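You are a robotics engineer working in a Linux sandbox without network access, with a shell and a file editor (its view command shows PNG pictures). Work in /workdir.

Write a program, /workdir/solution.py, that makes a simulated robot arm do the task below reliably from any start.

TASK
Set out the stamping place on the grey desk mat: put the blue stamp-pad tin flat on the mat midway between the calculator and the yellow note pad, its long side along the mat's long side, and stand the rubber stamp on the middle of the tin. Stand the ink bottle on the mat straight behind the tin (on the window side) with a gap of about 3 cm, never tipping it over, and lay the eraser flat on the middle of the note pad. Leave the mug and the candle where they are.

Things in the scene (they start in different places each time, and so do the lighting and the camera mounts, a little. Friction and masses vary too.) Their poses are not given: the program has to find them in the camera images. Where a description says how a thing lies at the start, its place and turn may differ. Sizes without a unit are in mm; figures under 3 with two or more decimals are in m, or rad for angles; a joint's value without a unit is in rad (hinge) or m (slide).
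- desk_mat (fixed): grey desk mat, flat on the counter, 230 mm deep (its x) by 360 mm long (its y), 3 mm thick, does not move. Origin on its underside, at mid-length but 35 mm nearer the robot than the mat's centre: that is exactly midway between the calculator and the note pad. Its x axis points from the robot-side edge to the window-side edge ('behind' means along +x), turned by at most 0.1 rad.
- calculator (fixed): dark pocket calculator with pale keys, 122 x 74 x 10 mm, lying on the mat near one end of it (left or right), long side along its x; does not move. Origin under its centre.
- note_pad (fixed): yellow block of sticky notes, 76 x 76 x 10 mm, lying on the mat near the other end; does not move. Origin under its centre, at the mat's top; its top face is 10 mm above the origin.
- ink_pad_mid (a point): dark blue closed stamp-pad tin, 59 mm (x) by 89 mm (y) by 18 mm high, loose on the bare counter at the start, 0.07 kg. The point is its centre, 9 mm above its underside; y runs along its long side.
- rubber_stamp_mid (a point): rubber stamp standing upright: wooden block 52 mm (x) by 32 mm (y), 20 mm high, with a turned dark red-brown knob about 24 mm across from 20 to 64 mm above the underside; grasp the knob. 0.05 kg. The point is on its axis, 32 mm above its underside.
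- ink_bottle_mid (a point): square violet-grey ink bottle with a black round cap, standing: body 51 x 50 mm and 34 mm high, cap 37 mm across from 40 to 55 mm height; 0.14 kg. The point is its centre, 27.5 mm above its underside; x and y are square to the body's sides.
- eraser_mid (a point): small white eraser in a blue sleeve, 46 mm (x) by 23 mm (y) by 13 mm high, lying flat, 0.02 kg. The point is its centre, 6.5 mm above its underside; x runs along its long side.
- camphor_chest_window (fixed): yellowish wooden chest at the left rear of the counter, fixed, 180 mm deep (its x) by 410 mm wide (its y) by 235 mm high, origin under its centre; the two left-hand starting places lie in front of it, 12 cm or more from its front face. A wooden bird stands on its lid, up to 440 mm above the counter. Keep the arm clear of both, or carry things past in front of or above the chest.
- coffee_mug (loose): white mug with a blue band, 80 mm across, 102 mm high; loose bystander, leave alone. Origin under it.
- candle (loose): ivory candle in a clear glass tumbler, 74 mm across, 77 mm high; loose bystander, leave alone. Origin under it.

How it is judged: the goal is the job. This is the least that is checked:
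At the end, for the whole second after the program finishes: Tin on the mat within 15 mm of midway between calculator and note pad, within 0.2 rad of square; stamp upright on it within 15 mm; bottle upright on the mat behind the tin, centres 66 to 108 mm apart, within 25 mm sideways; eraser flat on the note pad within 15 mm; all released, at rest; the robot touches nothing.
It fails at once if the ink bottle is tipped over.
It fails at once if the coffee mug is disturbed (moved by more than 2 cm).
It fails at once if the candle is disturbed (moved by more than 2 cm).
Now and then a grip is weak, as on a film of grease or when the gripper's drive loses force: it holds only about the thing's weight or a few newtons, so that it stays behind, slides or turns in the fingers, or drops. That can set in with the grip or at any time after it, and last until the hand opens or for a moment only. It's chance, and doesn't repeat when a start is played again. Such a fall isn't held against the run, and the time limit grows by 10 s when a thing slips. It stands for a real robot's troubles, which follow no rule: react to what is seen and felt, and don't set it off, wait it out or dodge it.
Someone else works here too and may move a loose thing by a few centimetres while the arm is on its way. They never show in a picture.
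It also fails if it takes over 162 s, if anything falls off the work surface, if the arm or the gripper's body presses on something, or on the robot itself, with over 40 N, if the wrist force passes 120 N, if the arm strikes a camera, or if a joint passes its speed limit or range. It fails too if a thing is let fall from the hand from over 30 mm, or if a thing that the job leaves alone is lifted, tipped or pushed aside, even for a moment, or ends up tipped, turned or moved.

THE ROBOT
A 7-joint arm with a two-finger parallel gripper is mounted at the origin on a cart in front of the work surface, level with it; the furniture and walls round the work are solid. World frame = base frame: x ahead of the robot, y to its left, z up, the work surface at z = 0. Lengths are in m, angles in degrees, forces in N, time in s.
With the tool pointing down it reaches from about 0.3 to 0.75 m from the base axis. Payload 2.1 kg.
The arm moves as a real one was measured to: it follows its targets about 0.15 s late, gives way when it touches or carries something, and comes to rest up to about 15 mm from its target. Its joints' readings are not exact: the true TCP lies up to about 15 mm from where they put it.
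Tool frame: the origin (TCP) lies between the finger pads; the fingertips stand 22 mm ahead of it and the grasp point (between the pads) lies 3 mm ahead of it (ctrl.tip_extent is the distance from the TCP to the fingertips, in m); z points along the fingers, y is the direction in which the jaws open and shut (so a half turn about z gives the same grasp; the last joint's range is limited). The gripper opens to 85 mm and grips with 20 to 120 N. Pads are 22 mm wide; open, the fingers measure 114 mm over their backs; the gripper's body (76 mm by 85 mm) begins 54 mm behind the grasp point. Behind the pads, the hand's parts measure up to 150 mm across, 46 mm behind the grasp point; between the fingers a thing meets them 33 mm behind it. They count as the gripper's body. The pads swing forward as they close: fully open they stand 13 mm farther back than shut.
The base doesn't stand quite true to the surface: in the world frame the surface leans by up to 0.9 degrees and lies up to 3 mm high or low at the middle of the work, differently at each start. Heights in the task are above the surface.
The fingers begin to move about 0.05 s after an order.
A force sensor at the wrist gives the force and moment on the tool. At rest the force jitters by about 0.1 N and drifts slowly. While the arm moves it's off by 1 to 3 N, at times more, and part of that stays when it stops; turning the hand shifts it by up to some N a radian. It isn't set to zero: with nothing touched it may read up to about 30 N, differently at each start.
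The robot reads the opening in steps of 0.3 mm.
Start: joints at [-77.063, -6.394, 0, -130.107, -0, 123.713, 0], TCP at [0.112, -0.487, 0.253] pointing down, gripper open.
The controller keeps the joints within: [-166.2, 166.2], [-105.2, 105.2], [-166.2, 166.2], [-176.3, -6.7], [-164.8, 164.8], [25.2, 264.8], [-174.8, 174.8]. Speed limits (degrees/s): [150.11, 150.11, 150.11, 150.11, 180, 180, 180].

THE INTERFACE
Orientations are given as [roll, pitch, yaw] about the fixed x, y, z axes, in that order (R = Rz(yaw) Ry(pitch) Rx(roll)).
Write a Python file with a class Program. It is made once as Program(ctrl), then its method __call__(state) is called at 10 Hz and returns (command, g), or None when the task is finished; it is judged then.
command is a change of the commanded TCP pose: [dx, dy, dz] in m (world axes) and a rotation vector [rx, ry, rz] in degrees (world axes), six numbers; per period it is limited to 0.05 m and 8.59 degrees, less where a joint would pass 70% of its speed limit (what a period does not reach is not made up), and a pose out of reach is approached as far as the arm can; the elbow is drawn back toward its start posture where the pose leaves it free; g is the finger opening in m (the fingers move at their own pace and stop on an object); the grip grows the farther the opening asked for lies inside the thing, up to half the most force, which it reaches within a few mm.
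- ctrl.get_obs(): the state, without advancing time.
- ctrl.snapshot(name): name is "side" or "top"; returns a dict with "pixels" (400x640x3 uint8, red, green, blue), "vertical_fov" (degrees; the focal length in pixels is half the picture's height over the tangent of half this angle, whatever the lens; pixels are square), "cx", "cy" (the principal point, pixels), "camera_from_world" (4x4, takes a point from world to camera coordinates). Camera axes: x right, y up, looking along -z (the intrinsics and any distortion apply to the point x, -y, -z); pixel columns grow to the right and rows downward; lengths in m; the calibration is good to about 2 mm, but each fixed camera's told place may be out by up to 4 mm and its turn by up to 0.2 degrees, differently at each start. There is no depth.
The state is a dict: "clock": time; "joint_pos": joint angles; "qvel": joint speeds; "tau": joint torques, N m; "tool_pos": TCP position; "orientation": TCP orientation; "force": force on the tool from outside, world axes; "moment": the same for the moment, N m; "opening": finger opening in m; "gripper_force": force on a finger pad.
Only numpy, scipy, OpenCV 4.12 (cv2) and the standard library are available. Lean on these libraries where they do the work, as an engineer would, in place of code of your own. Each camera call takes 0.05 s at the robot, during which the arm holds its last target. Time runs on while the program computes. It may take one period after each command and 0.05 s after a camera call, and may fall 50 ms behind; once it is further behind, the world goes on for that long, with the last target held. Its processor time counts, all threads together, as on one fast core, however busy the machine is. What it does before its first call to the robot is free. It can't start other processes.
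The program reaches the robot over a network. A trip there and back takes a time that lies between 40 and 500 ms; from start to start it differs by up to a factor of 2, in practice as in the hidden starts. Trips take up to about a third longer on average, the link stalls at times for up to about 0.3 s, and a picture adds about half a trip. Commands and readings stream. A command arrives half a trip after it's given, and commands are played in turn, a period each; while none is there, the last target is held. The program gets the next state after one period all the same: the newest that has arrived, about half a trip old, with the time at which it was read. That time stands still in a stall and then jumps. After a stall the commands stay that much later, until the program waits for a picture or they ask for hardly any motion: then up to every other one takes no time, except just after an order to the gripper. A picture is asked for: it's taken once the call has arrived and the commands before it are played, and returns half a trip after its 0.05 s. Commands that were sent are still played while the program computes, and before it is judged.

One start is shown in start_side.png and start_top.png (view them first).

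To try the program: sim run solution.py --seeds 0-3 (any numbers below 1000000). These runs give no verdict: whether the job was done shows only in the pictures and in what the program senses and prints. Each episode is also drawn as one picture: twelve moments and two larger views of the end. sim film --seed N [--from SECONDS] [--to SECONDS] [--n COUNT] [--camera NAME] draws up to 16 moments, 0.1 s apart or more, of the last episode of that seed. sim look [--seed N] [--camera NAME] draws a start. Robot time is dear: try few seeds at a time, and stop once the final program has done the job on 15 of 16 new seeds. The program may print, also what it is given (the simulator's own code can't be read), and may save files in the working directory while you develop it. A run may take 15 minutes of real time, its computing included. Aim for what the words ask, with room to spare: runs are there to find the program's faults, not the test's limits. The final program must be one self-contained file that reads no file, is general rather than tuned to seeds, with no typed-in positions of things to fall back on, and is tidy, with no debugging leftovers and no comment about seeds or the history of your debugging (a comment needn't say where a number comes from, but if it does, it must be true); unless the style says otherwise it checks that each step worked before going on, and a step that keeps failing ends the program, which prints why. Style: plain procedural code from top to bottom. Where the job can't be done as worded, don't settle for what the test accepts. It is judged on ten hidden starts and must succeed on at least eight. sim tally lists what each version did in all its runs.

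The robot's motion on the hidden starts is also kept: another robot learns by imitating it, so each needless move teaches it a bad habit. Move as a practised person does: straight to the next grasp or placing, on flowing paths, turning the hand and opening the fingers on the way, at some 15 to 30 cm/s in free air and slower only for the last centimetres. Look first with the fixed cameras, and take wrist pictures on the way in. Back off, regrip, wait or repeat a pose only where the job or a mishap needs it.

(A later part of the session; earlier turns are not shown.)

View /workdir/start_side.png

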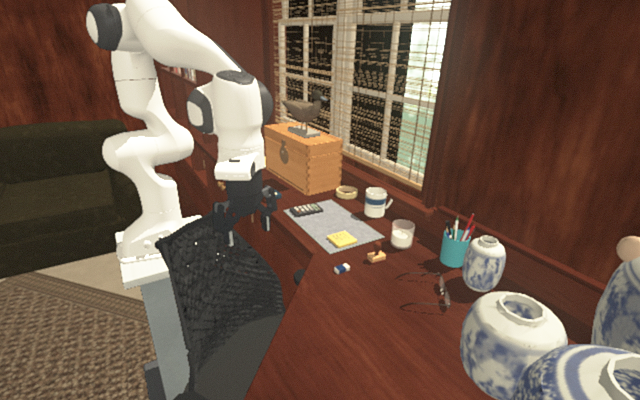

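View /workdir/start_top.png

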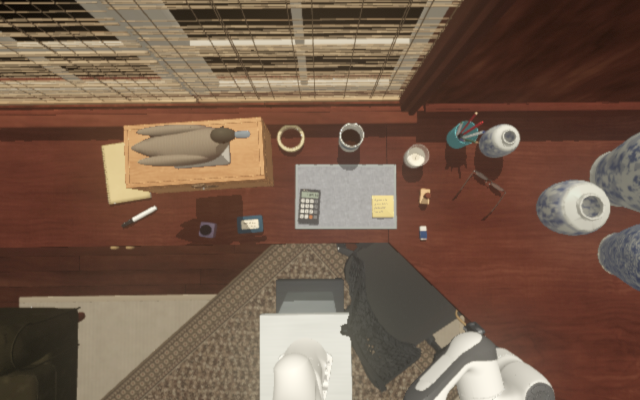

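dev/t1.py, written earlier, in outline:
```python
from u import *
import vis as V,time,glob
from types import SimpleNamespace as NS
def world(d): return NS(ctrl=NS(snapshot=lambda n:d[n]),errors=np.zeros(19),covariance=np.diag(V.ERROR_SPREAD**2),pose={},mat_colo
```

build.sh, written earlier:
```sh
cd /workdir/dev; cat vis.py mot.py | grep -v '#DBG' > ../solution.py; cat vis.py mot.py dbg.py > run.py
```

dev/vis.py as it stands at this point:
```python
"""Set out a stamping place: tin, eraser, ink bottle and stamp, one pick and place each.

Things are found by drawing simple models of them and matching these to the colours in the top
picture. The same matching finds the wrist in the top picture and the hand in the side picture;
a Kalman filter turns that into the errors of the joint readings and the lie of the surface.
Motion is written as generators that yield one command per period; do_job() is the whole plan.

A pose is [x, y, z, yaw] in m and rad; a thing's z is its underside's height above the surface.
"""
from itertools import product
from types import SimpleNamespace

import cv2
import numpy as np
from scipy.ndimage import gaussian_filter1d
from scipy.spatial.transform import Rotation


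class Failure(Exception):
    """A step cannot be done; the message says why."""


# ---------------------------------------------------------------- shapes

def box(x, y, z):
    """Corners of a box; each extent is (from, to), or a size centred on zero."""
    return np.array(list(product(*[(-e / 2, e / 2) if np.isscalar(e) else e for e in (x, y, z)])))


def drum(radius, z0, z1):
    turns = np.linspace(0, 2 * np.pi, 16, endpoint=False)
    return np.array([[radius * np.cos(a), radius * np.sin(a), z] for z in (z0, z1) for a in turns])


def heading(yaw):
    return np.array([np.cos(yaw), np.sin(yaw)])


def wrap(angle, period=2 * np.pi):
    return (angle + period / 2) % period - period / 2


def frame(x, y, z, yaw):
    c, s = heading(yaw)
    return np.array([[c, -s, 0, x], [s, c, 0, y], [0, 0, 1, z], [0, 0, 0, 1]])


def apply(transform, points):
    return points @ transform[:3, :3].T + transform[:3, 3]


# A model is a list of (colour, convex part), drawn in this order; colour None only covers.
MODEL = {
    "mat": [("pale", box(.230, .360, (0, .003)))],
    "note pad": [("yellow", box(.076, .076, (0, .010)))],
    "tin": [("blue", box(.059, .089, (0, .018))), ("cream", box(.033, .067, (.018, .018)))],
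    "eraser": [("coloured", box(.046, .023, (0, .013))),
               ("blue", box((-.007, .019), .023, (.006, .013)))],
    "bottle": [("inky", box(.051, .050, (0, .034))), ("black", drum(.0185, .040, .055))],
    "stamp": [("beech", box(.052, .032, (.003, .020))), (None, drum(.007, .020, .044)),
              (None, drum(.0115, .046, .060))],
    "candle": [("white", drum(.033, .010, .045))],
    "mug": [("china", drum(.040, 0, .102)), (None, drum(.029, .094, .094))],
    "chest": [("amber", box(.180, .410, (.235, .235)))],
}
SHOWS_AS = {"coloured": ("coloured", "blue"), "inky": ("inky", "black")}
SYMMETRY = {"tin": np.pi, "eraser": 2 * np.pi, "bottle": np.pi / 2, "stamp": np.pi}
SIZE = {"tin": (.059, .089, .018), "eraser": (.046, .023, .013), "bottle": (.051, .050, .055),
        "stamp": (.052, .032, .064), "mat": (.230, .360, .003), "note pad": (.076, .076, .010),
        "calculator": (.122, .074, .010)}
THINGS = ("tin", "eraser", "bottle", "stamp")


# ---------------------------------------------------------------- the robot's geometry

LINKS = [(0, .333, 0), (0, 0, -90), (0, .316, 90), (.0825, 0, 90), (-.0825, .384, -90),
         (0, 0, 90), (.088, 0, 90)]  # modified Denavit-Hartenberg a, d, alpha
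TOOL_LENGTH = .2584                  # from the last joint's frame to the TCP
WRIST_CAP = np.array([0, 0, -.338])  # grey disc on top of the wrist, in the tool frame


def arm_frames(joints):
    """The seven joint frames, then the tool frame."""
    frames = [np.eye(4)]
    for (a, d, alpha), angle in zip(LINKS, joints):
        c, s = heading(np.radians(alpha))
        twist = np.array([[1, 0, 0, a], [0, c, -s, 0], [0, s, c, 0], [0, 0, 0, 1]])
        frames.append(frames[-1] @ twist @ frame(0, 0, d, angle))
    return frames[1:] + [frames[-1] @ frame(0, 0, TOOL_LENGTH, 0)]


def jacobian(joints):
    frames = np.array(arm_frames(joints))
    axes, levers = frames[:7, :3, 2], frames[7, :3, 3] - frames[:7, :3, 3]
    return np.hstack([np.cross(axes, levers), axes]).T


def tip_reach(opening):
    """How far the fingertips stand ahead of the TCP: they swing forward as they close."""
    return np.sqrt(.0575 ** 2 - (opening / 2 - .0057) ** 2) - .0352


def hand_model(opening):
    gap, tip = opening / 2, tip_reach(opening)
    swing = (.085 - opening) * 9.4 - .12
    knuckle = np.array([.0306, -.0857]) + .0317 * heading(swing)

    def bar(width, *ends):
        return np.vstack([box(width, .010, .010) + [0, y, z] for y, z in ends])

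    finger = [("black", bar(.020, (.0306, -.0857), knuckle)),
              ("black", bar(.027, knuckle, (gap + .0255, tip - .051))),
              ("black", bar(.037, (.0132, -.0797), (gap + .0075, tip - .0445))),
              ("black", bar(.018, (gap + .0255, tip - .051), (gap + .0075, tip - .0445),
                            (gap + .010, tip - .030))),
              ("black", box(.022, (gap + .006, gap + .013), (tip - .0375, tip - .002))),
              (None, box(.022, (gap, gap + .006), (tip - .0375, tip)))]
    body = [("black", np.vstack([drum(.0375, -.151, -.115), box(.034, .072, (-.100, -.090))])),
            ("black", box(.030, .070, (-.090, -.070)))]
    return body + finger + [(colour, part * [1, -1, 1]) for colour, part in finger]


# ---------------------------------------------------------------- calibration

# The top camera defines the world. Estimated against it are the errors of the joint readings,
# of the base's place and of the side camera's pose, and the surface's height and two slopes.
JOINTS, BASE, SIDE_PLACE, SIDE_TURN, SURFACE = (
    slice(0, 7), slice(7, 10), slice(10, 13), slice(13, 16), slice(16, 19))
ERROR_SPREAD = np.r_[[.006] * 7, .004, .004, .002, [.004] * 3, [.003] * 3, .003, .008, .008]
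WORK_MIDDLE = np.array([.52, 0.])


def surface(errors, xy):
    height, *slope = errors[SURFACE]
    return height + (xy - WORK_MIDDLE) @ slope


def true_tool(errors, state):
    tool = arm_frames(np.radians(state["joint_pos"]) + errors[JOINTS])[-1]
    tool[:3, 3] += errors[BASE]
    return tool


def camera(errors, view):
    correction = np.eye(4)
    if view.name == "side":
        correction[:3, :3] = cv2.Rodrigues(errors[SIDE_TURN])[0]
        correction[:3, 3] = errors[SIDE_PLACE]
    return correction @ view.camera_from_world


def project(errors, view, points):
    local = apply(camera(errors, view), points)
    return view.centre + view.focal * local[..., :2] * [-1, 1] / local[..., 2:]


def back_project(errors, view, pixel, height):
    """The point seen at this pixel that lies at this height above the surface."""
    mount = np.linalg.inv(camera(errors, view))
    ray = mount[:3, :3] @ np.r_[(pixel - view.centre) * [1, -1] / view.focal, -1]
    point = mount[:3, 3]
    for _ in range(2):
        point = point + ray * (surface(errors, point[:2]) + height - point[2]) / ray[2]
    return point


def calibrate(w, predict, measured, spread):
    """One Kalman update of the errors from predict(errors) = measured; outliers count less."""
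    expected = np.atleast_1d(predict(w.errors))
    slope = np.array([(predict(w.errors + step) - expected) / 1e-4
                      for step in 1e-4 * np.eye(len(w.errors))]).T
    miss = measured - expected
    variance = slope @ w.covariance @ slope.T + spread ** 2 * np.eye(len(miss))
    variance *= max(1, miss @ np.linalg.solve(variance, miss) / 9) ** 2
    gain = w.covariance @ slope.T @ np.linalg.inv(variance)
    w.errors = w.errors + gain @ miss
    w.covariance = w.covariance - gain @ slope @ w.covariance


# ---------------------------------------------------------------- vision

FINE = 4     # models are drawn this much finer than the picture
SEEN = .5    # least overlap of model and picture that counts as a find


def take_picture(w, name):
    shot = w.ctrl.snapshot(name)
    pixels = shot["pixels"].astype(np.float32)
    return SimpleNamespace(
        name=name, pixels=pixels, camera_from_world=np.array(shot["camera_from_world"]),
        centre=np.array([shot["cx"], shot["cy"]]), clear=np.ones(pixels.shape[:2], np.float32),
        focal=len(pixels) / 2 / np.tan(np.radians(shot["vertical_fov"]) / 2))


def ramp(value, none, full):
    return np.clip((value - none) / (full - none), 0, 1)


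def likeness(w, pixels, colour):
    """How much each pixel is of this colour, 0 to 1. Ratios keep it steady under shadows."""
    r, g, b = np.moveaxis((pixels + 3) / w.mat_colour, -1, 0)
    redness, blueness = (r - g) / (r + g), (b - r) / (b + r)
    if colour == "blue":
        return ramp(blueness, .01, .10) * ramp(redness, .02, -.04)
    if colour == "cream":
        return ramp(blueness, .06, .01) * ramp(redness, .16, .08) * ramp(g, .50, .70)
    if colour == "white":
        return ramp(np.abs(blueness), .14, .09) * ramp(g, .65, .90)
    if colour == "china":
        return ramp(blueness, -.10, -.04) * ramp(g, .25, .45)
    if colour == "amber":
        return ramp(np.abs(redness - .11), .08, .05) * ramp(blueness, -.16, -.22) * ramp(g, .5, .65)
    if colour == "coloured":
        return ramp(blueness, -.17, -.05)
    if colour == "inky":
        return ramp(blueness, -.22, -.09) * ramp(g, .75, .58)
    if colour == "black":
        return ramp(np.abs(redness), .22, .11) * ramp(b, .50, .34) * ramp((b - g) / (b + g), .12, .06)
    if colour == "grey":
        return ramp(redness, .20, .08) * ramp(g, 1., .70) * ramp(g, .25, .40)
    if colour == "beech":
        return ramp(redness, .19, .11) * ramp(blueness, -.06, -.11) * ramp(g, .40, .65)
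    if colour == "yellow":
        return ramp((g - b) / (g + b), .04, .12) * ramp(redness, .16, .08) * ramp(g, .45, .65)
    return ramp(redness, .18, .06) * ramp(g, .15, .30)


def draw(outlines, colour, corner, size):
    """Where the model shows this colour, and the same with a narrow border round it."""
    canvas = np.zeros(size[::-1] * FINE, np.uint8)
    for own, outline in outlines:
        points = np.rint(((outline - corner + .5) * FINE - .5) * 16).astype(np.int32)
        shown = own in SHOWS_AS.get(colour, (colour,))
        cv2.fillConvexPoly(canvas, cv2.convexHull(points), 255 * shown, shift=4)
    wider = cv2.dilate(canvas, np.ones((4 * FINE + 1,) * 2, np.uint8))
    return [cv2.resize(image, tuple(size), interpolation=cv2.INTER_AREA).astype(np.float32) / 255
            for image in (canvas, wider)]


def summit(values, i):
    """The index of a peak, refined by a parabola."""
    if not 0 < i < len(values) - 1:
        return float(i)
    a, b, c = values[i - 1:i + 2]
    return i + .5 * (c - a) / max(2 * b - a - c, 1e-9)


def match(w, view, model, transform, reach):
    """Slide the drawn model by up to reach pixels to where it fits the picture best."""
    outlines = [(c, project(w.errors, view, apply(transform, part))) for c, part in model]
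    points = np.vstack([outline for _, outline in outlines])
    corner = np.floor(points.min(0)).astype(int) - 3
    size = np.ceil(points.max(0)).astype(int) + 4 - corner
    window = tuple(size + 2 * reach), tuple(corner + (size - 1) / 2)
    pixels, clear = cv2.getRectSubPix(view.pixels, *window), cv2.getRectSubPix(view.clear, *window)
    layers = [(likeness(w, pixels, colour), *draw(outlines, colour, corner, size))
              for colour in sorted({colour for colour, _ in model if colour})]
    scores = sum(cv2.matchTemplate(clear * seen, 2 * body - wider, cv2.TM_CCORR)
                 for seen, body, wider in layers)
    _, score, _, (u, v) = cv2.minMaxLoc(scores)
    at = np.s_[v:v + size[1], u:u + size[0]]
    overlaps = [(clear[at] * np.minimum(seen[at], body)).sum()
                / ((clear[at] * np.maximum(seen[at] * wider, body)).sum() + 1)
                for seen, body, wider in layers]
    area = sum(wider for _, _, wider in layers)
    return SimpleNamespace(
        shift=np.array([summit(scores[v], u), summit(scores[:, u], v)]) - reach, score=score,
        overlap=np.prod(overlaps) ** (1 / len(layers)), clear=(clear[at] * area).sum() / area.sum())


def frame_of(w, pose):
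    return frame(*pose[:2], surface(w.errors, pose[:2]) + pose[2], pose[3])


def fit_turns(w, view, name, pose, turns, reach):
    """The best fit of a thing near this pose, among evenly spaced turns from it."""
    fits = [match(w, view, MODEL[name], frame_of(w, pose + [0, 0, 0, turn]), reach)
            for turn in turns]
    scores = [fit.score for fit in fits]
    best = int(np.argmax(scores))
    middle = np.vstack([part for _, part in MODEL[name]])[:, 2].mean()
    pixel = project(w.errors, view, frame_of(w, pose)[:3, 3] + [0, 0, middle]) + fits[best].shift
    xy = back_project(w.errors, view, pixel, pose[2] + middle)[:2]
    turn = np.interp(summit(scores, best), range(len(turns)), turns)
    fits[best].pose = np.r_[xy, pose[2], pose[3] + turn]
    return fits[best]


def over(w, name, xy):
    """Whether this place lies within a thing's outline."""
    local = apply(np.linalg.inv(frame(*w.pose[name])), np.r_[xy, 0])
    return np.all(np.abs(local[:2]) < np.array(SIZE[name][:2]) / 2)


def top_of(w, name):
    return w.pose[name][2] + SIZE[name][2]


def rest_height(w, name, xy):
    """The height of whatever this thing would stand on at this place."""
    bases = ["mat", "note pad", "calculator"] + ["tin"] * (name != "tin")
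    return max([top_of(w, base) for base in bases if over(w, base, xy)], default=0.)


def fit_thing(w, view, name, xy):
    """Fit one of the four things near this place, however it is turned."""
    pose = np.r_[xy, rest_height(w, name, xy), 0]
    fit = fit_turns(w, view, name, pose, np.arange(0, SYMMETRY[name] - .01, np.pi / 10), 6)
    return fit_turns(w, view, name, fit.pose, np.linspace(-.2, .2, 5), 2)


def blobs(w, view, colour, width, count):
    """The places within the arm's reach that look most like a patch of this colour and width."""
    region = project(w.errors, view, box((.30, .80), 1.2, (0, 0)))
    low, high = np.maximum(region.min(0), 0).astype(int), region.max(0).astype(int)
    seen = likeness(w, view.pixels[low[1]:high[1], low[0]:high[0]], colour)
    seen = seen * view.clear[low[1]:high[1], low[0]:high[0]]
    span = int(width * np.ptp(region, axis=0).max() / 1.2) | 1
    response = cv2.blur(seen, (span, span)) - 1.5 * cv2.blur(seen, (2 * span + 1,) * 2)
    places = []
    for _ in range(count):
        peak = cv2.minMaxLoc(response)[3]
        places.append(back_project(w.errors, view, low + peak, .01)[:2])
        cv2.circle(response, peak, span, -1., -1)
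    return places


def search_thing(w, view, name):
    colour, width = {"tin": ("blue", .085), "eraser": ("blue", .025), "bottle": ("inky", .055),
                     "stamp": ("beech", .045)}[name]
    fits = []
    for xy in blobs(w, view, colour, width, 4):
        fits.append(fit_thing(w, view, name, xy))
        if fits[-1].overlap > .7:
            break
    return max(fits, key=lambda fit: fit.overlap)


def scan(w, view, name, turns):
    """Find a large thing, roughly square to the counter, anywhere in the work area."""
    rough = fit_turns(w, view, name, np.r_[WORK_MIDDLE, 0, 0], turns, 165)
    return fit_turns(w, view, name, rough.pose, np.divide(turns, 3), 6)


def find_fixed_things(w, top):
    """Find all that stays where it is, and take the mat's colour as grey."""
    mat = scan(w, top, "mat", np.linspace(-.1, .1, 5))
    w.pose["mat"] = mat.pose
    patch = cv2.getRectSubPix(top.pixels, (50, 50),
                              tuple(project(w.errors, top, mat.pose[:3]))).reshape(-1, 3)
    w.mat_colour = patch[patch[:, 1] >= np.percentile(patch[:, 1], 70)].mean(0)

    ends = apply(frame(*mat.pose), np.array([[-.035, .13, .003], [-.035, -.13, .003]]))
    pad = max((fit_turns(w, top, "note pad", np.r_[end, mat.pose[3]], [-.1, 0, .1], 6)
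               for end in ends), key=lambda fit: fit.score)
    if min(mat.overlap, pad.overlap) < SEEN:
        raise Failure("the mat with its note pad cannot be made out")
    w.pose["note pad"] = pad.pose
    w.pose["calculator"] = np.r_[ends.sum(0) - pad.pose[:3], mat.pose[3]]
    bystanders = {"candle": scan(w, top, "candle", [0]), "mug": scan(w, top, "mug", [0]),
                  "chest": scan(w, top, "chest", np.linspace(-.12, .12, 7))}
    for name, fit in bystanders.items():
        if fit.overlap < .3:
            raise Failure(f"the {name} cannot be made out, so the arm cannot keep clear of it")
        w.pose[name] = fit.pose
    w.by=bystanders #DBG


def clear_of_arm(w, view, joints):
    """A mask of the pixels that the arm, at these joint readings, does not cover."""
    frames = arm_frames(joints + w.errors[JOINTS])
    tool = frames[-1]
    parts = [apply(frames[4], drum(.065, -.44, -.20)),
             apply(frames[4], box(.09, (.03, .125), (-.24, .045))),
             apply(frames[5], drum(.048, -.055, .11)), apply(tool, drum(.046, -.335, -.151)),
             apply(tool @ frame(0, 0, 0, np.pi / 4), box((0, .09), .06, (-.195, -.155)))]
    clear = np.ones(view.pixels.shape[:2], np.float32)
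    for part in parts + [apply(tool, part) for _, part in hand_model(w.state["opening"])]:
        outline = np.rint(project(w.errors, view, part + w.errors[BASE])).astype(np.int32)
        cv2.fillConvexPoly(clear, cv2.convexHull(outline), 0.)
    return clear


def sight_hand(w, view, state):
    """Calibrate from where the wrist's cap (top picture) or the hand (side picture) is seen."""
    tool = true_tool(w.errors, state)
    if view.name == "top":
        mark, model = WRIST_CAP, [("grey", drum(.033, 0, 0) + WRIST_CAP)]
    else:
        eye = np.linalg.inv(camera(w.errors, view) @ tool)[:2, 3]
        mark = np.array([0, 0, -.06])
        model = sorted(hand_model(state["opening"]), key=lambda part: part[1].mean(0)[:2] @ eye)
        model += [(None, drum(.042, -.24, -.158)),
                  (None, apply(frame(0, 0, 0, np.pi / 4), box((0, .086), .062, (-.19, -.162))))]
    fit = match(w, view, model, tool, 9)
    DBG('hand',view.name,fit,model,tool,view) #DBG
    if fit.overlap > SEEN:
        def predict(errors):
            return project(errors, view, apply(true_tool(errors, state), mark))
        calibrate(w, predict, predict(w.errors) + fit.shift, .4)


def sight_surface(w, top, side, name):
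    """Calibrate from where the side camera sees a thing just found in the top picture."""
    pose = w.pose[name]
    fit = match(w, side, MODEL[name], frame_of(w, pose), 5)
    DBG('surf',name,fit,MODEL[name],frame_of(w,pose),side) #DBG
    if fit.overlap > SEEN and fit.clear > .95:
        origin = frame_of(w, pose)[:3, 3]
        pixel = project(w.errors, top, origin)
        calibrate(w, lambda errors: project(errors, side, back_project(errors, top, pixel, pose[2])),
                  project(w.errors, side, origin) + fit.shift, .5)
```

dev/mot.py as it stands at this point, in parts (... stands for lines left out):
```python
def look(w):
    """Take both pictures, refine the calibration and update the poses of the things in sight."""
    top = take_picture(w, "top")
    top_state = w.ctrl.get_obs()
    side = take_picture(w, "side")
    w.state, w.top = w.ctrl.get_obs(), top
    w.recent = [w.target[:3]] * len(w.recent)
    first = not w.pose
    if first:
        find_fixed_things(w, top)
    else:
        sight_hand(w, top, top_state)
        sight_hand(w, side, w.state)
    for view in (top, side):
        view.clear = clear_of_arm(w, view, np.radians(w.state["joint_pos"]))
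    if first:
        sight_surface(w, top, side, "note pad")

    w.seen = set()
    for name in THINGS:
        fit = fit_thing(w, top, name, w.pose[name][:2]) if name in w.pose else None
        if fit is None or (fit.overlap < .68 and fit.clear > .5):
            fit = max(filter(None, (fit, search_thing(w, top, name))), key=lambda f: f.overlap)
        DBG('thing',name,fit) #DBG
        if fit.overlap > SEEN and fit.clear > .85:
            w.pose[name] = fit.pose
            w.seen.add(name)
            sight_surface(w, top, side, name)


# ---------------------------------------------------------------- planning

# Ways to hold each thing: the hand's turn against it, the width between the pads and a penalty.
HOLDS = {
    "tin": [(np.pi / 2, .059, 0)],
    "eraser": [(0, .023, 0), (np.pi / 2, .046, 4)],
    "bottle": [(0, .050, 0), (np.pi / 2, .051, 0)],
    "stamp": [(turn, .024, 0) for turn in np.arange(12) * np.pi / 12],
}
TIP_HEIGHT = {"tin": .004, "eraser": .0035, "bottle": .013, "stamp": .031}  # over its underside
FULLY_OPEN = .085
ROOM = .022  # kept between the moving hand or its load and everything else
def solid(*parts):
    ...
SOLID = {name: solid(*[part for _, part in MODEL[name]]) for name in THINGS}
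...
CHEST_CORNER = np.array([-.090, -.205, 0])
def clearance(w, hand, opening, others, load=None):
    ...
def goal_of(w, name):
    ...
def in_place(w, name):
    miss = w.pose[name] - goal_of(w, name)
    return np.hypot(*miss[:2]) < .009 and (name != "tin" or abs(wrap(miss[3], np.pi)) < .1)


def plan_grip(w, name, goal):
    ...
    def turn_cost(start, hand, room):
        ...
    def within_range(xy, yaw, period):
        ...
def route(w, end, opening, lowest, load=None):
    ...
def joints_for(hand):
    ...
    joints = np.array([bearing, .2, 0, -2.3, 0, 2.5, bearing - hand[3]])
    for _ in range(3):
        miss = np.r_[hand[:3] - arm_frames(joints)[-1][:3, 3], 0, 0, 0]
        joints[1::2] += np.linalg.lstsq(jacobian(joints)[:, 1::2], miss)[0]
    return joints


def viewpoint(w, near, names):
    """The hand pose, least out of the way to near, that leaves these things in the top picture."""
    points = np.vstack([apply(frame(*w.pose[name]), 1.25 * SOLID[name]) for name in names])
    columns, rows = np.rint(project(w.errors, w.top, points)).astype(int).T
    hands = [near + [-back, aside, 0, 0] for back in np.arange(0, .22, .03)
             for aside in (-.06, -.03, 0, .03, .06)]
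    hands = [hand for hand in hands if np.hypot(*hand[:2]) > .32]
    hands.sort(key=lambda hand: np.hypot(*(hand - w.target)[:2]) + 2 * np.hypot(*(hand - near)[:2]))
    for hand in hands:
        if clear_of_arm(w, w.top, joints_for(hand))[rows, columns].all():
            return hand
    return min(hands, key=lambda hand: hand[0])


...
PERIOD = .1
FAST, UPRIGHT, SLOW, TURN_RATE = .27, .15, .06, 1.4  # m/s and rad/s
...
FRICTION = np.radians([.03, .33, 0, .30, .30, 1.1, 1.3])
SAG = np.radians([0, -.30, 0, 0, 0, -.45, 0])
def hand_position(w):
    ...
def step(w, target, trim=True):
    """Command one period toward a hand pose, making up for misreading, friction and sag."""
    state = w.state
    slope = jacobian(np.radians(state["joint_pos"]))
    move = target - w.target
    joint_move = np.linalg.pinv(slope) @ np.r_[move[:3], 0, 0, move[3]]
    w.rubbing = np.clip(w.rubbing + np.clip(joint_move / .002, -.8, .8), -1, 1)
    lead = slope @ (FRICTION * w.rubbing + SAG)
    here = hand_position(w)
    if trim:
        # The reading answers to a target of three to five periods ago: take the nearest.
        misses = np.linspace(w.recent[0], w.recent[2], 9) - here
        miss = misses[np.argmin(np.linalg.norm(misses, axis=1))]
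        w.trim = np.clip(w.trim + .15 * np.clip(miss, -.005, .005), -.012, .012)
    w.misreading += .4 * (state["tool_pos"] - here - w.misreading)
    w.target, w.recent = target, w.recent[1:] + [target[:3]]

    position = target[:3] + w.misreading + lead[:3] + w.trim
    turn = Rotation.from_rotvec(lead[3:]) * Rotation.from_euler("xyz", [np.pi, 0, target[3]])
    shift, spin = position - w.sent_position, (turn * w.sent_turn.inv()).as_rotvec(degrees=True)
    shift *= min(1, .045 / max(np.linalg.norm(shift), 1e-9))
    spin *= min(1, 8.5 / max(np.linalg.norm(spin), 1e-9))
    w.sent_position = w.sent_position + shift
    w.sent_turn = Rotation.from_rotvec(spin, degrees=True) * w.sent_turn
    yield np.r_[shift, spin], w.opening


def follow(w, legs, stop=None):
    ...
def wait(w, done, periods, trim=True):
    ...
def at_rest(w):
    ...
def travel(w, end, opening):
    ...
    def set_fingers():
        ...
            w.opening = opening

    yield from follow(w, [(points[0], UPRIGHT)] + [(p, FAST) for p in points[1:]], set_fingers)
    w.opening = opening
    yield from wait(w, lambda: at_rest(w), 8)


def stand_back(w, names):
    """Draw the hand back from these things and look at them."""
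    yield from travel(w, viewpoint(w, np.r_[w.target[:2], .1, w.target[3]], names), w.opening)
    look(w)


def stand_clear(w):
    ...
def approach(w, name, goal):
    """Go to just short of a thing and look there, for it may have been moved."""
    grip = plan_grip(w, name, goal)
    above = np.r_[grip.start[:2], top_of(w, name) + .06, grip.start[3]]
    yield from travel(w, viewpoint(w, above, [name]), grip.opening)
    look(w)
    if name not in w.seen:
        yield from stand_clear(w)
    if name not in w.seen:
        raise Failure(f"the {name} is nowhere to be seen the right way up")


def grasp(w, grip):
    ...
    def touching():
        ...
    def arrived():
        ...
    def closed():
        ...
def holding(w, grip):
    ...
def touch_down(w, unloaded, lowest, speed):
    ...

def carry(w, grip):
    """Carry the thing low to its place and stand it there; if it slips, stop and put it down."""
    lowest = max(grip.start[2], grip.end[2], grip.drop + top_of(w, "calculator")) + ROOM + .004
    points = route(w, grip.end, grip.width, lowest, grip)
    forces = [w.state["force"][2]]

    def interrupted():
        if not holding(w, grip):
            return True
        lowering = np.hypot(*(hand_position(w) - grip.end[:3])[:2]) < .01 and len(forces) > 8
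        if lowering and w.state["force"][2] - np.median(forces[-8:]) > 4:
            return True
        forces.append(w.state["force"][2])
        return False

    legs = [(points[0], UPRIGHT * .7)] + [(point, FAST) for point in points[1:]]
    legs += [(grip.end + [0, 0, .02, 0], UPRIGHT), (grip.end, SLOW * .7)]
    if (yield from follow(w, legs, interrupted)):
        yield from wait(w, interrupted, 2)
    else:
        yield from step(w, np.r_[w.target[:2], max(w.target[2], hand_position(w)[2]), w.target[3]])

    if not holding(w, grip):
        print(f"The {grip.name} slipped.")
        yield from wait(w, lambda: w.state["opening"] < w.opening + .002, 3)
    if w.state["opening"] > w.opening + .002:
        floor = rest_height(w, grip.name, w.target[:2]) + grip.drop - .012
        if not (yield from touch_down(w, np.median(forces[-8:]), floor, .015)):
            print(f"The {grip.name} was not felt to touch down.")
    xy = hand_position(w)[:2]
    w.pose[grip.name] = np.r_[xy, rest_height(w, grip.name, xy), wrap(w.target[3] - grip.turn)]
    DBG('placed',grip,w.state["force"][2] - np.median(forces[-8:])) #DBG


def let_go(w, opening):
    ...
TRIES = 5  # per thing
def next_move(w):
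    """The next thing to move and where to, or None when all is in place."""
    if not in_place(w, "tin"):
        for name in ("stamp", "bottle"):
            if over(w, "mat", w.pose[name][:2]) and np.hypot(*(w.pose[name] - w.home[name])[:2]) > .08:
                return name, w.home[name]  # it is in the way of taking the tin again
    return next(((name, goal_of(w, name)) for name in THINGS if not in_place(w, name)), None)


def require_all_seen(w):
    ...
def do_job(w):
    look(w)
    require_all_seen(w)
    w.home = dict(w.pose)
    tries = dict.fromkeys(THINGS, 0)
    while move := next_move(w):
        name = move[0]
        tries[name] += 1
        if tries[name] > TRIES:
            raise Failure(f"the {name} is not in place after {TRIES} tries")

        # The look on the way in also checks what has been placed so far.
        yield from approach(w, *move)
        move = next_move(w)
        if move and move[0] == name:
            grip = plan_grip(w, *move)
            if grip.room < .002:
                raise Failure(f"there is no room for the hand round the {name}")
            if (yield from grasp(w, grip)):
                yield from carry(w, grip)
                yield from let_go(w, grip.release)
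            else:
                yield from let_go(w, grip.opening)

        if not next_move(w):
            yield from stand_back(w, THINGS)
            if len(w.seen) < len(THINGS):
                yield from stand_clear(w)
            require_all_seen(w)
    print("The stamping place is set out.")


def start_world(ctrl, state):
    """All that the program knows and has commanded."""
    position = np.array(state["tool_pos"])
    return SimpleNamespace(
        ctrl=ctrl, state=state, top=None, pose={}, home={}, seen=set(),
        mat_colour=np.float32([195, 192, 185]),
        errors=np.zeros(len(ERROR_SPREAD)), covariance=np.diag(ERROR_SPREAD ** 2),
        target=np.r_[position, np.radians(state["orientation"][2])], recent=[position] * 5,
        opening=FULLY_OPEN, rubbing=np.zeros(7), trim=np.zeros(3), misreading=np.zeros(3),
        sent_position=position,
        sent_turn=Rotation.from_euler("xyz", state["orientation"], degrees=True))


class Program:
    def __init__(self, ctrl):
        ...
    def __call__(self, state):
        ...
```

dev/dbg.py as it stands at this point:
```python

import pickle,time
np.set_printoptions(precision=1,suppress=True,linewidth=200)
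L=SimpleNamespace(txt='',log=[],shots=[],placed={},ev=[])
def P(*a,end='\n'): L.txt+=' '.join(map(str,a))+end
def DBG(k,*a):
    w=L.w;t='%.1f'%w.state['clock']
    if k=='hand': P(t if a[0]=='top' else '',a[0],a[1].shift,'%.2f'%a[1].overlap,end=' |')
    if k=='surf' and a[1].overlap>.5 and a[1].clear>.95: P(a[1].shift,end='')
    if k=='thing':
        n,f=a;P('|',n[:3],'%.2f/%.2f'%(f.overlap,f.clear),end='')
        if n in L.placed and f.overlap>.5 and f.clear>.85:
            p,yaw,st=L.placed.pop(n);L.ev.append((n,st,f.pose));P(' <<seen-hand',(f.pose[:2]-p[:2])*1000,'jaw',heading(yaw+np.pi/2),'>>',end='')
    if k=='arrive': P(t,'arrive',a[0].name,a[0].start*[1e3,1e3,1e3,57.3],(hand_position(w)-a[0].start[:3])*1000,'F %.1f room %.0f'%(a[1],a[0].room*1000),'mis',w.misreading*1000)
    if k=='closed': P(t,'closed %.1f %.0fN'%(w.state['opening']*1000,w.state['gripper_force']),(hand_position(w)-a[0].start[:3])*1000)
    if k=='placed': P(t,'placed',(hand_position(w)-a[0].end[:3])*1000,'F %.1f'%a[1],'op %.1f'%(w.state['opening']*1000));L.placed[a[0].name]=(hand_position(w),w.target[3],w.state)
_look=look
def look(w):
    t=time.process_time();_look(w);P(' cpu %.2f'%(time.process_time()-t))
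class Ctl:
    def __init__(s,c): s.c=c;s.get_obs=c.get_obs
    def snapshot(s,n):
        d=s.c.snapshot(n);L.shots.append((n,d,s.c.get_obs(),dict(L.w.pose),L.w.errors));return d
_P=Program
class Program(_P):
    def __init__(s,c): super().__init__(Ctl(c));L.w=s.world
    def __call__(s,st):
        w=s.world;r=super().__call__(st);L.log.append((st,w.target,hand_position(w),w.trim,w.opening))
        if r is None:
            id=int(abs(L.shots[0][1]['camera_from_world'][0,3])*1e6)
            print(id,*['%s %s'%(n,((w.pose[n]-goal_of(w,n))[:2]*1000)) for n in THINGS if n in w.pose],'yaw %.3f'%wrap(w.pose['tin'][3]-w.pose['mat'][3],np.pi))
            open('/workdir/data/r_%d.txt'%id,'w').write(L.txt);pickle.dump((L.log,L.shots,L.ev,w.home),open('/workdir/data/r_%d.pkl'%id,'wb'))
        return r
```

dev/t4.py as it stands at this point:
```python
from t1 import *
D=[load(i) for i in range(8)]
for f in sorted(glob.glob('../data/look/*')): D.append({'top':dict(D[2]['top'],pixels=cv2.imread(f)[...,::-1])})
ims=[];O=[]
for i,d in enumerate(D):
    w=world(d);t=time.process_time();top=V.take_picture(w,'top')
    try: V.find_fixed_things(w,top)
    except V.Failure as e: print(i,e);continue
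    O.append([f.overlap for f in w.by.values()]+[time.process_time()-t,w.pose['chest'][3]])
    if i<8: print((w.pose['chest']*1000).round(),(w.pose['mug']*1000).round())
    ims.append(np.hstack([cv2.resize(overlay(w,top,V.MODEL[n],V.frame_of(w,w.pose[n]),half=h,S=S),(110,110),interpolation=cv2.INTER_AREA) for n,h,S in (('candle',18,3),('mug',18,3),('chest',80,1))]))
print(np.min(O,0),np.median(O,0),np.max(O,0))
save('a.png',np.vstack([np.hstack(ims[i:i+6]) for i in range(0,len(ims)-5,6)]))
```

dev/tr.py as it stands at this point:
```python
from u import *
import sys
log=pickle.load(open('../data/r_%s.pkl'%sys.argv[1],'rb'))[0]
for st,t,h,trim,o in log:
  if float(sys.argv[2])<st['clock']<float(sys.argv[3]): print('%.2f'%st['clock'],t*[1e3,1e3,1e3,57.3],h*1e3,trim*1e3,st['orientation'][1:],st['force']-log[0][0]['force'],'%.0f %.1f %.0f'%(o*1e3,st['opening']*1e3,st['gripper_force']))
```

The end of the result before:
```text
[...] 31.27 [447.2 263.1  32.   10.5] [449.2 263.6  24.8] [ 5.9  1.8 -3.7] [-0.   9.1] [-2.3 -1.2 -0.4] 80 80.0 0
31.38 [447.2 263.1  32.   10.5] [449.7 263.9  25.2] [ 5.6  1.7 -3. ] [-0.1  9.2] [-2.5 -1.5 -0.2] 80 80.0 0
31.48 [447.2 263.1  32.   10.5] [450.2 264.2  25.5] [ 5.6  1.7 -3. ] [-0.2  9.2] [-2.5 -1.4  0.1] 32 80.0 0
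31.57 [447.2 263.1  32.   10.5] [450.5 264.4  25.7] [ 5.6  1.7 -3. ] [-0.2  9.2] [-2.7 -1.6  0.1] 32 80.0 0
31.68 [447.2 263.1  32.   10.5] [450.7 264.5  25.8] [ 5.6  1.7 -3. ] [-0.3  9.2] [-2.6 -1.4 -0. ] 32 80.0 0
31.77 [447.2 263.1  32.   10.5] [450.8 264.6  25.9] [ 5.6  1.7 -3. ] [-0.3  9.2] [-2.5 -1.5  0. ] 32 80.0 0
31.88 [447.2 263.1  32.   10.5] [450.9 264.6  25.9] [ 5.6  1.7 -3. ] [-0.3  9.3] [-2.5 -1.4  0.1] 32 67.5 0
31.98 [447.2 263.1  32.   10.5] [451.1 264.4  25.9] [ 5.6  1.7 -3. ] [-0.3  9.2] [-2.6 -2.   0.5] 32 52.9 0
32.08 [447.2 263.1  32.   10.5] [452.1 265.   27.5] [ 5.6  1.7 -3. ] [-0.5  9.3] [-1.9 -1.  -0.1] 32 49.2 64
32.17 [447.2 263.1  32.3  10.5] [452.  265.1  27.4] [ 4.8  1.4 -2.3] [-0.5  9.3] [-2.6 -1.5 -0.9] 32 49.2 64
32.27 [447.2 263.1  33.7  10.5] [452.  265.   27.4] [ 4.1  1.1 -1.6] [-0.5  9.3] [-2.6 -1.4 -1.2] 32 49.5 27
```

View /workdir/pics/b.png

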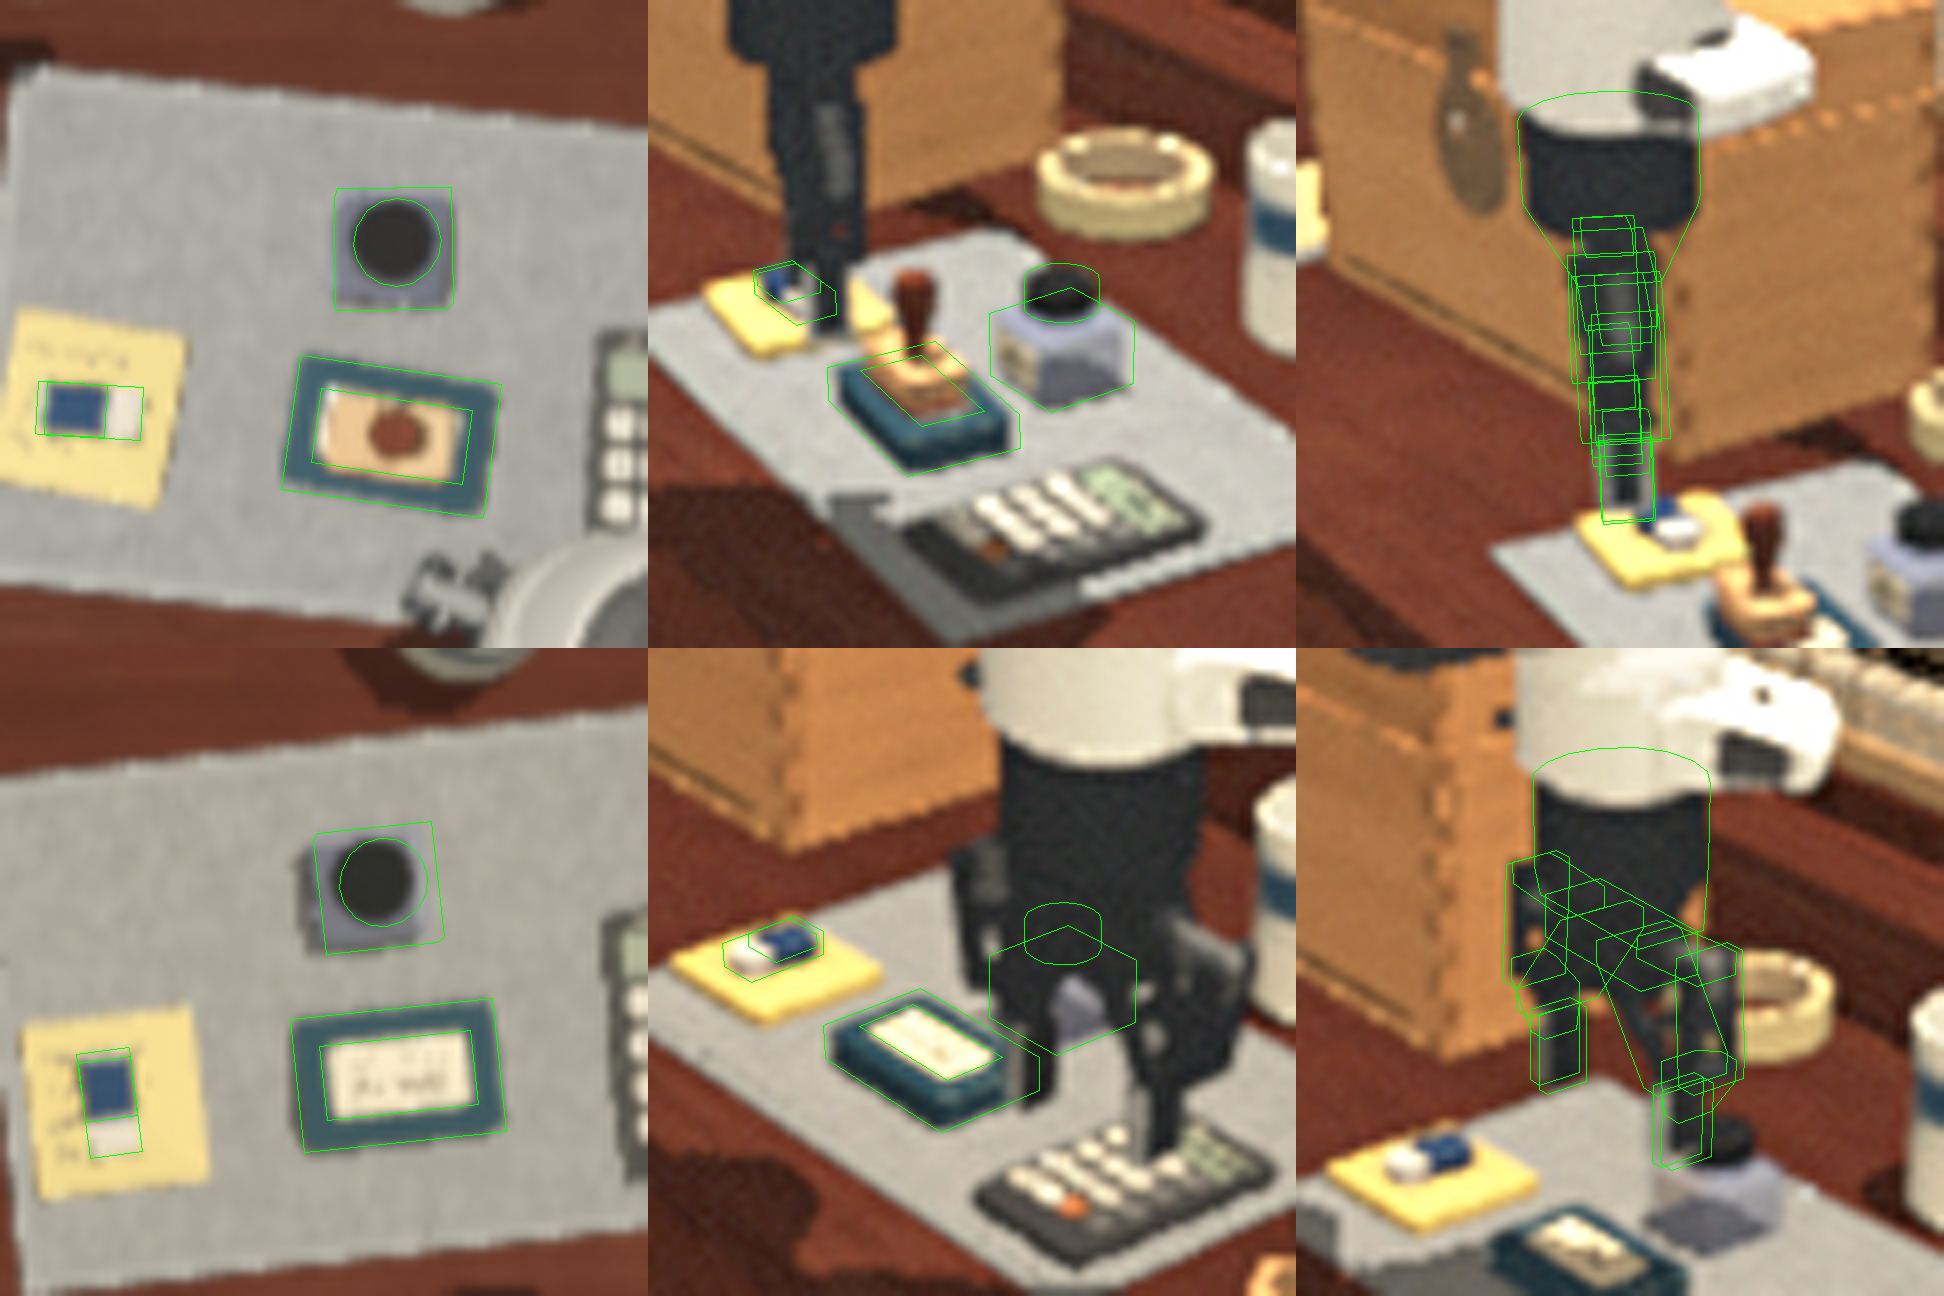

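```bash
cd /workdir/dev; cat > ed.py <<'E'
def edit(f,*pairs):
    s=open(f).read()
    for p in pairs:
        if len(p)==2:
            assert s.count(p[0])==1,(s.count(p[0]),p[0]);s=s.replace(*p)
        else:
            a=s.index(p[0]);b=s.index(p[1],a);s=s[:a]+p[2]+s[b:]
    open(f,'w').write(s)
E
python3 - <<'E'
from ed import edit
edit('vis.py',
('''    if colour == "inky":''','''    if colour == "grey"''','''    if colour == "violet":
        return ramp((b - g) / (b + g), .01, .04) * ramp(redness, -.10, -.04)
    if colour == "cap":
        return ramp(np.abs(redness), .22, .11) * ramp(g, .56, .38) * ramp((b - g) / (b + g), .06, .02)
    if colour == "black":
        return ramp(np.abs(redness), .22, .11) * ramp(b, .50, .34)
'''),
('[("inky", box(.051, .050, (0, .034))), ("black",','[("violet", box(.051, .050, (0, .034))), ("cap",'),
(', "inky": ("inky", "black")}','}'),('("inky", .055)','("violet", .055)'),
('''    body = [("black", np.vs''','''    return body''','''    body = [("black", drum(.0375, -.151, -.110)), ("black", box(.032, .072, (-.110, -.070)))]\n'''),
('def sight_surface','''    if fit.overlap > SEEN and fit.clear > .95''','''def side_pixel(w, side, name):
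    """The pixel of a thing's origin in the side picture, or None if it is not plain to see."""
    origin = frame_of(w, w.pose[name])
    fit = match(w, side, MODEL[name], origin, 5)
    DBG('surf',name,fit) #DBG
    if fit.overlap < SEEN or fit.clear < .85:
        return None
    return project(w.errors, side, origin[:3, 3]) + fit.shift


'''))
s=open('vis.py').read();s=s[:s.index('    if fit.overlap > SEEN and fit.clear > .95')]+'''def sight_surface(w, top, side, name):
    """Note where the side camera sees a thing just found in the top picture, and calibrate."""
    measured = w.side_pixel[name] = side_pixel(w, side, name)
    if measured is not None:
        height = w.pose[name][2]
        pixel = project(w.errors, top, frame_of(w, w.pose[name])[:3, 3])
        calibrate(w, lambda errors: project(errors, side, back_project(errors, top, pixel, height)),
                  measured, .5)
''';open('vis.py','w').write(s)
edit('mot.py',
('''            fit = max(filter(None''','''        DBG('thing''','''            elsewhere = search_thing(w, top, name)
            if fit is None or elsewhere.overlap > max(fit.overlap, .62):
                fit = elsewhere
'''),
('''            sight_surface(w, top, side, name)
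''','''            sight_surface(w, top, side, name)
        elif w.side_pixel.get(name) is not None:
            # Hidden from above: the side camera can still tell that it is where it was.
            pixel = side_pixel(w, side, name)
            DBG('same',None if pixel is None else pixel-w.side_pixel[name]) #DBG
            if pixel is not None and np.hypot(*(pixel - w.side_pixel[name])) < .7:
                w.seen.add(name)
    w.done = {name for name in w.done if in_place(w, name)}
'''),
('(turn, .024, 0)','(turn, .022, 0)'),
('< .009 and (name != "tin" or abs(wrap(miss[3], np.pi)) < .1)','< .010 and (name != "tin" or abs(wrap(miss[3], np.pi)) < .12)'),
('''    points = np.vstack([apply(frame(*w.pose[name]), 1.25''','''    hands = [near''','''    points = np.vstack([apply(frame(*w.pose[name]), SOLID[name]) + margin
                        for name in names for margin in box(.024, .024, 0)])
    columns, rows = np.rint(project(w.errors, w.top, points)).astype(int).T
'''),
('''        # The reading answers''','''    w.misreading +=''','''        # The reading answers to the target of some periods ago, so the remaining miss is only
        # trimmed away along directions in which that target stood nearly still.
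        travelled = w.recent[2] - w.recent[0]
        still = np.array([np.hypot(*travelled[:2])] * 2 + [abs(travelled[2])]) < .004
        miss = np.clip(w.recent[1] - here, -.006, .006)
        w.trim = np.clip(np.where(still, w.trim + .22 * miss, .8 * w.trim), -.012, .012)
'''),
('''    yield from travel(w, viewpoint(w, above, [name]), grip.opening)
    look(w)
''','''    if w.side_pixel.get(name) is None:
        above = viewpoint(w, above, [name])
    yield from travel(w, above, grip.opening)
    look(w)
    if name not in w.seen:
        yield from stand_back(w, [name], .035)
'''),
('def viewpoint(w, near, names):','def viewpoint(w, near, names, margin=.012):'),
('''SOLID[name]) + margin
                        for name in names for margin in box(.024, .024, 0)])''','''SOLID[name]) + margin * side
                        for name in names for side in box(2, 2, 0)])'''),
('def stand_back(w, names):','def stand_back(w, names, margin):'),
('''    yield from travel(w, viewpoint(w, np.r_[w.target[:2], .1, w.target[3]], names), w.opening)''','''    above = np.r_[w.target[:2], max(w.target[2], .1), w.target[3]]
    yield from travel(w, viewpoint(w, above, names, margin), w.opening)'''),
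('stand_back(w, THINGS)','stand_back(w, THINGS, .012)'),
('''    legs += [(grip.end + [0''','''    else:
        yield from step(w, np.r_[w.target[:2], max''','''    legs += [(grip.end + [0, 0, .022, 0], UPRIGHT), (grip.end + [0, 0, .005, 0], SLOW * .7)]
    if (yield from follow(w, legs, interrupted)):
        yield from wait(w, lambda: interrupted() or off_goal() < .003, 8)
'''),
('''    def interrupted():''','''    def off_goal():
        return np.hypot(*(hand_position(w) - grip.end[:3])[:2])

    def interrupted():'''),
('np.hypot(*(hand_position(w) - grip.end[:3])[:2]) < .01 and len','off_goal() < .015 and len'),
('''    DBG('placed\'''','''    w.side_pixel[grip.name] = None
    if in_place(w, grip.name):
        w.done.add(grip.name)
    DBG('placed\''''),
('''    if not in_place(w, "tin"):''','''    if "tin" not in w.done:'''),
('for name in THINGS if not in_place(w, name))','for name in THINGS if name not in w.done)'),
('''        tries[name] += 1''','''        # The look''',''),
('''        if move and move[0] == name:
''','''        if move[0] == name:
            if tries[name] == TRIES:
                raise Failure(f"the {name} is not in place after {TRIES} tries")
            tries[name] += 1
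            w.done.discard(name)
'''),
('''                yield from let_go(w, grip.opening)
''','''                yield from let_go(w, grip.opening)
                w.side_pixel[name] = None
'''),
('seen=set(),\n','seen=set(), done=set(), side_pixel={},\n'))
edit('dbg.py',("    if k=='thing':","    if k=='same': P('same',a[0],end='')\n    if k=='thing':"),("w.trim,w.opening))","w.trim,w.opening,w.sent_position,w.sent_turn.as_matrix(),w.rubbing))"),
("'op %.1f'%(w.state['opening']*1000))","'op %.1f yaw %.1f'%(w.state['opening']*1000,wrap(w.state['orientation'][2]-np.degrees(w.target[3]),360)))"),
("if k=='surf' and a[1].overlap>.5 and a[1].clear>.95: P(a[1].shift,end='')","if k=='surf': P(a[1].shift,'%.2f/%.1f'%(a[1].overlap,a[1].clear),end='')"))
edit('tr.py',('trim,o in','trim,o,*_ in'))
E
cat > t6.py <<'E'
from t1 import *
D=[load(i) for i in range(8)]
for f in sorted(glob.glob('../data/look/*')): D.append({'top':dict(D[2]['top'],pixels=cv2.imread(f)[...,::-1])})
ims=[];O=[];F=[]
for i,d in enumerate(D):
    w=world(d);top=V.take_picture(w,'top');V.find_fixed_things(w,top);o=[];fp=[]
    for n in V.THINGS:
        top.clear[:]=1;f=V.search_thing(w,top,n);w.pose[n]=f.pose;o.append(f.overlap)
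        cv2.circle(top.clear,tuple(V.project(w.errors,top,f.pose[:3]).astype(int)),16,0.,-1);g=V.search_thing(w,top,n);fp.append(g.overlap*(g.clear>.85))
    O.append(o);F.append(fp);ims.append(overlay(w,top,V.MODEL['bottle'],V.frame_of(w,w.pose['bottle']),half=13,S=5))
print(np.sort(O,0)[:4],np.sort(F,0)[-3:])
for id in (33584,40900):
  log,shots,ev,home=pickle.load(open('../data/r_%s.pkl'%id,'rb'))
  w=world({'top':shots[0][1]});V.find_fixed_things(w,V.take_picture(w,'top'))
  for n,d,st,pose,err in shots[-4::2]:
    w.ctrl.snapshot=lambda n:d;w.pose=pose;w.errors=err;top=V.take_picture(w,'top');f=V.fit_thing(w,top,'bottle',pose['bottle'][:2]);print(f.overlap,(f.pose-pose['bottle'])*1000)
    ims.append(overlay(w,top,V.MODEL['bottle'],V.frame_of(w,f.pose),half=13,S=5))
save('a.png',np.vstack([np.hstack(ims[i:i+12]) for i in range(0,72,12)]))
E
python3 t6.py; sh build.sh
```

View /workdir/pics/a.png

```text
[[0.67 0.77 0.58 0.73]
 [0.75 0.78 0.63 0.73]
 [0.75 0.79 0.63 0.75]
 [0.77 0.79 0.63 0.77]] [[0.38 0.6  0.43 0.54]
 [0.39 0.61 0.44 0.54]
 [0.39 0.61 0.45 0.54]]
0.6731583 [  0.81   2.13   0.   -68.61]
0.67171526 [  0.77   2.     0.   -79.65]
0.6935463 [ 3.12 -4.32  0.   50.91]
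0.6953332 [  1.14   4.34   0.   -15.62]
```

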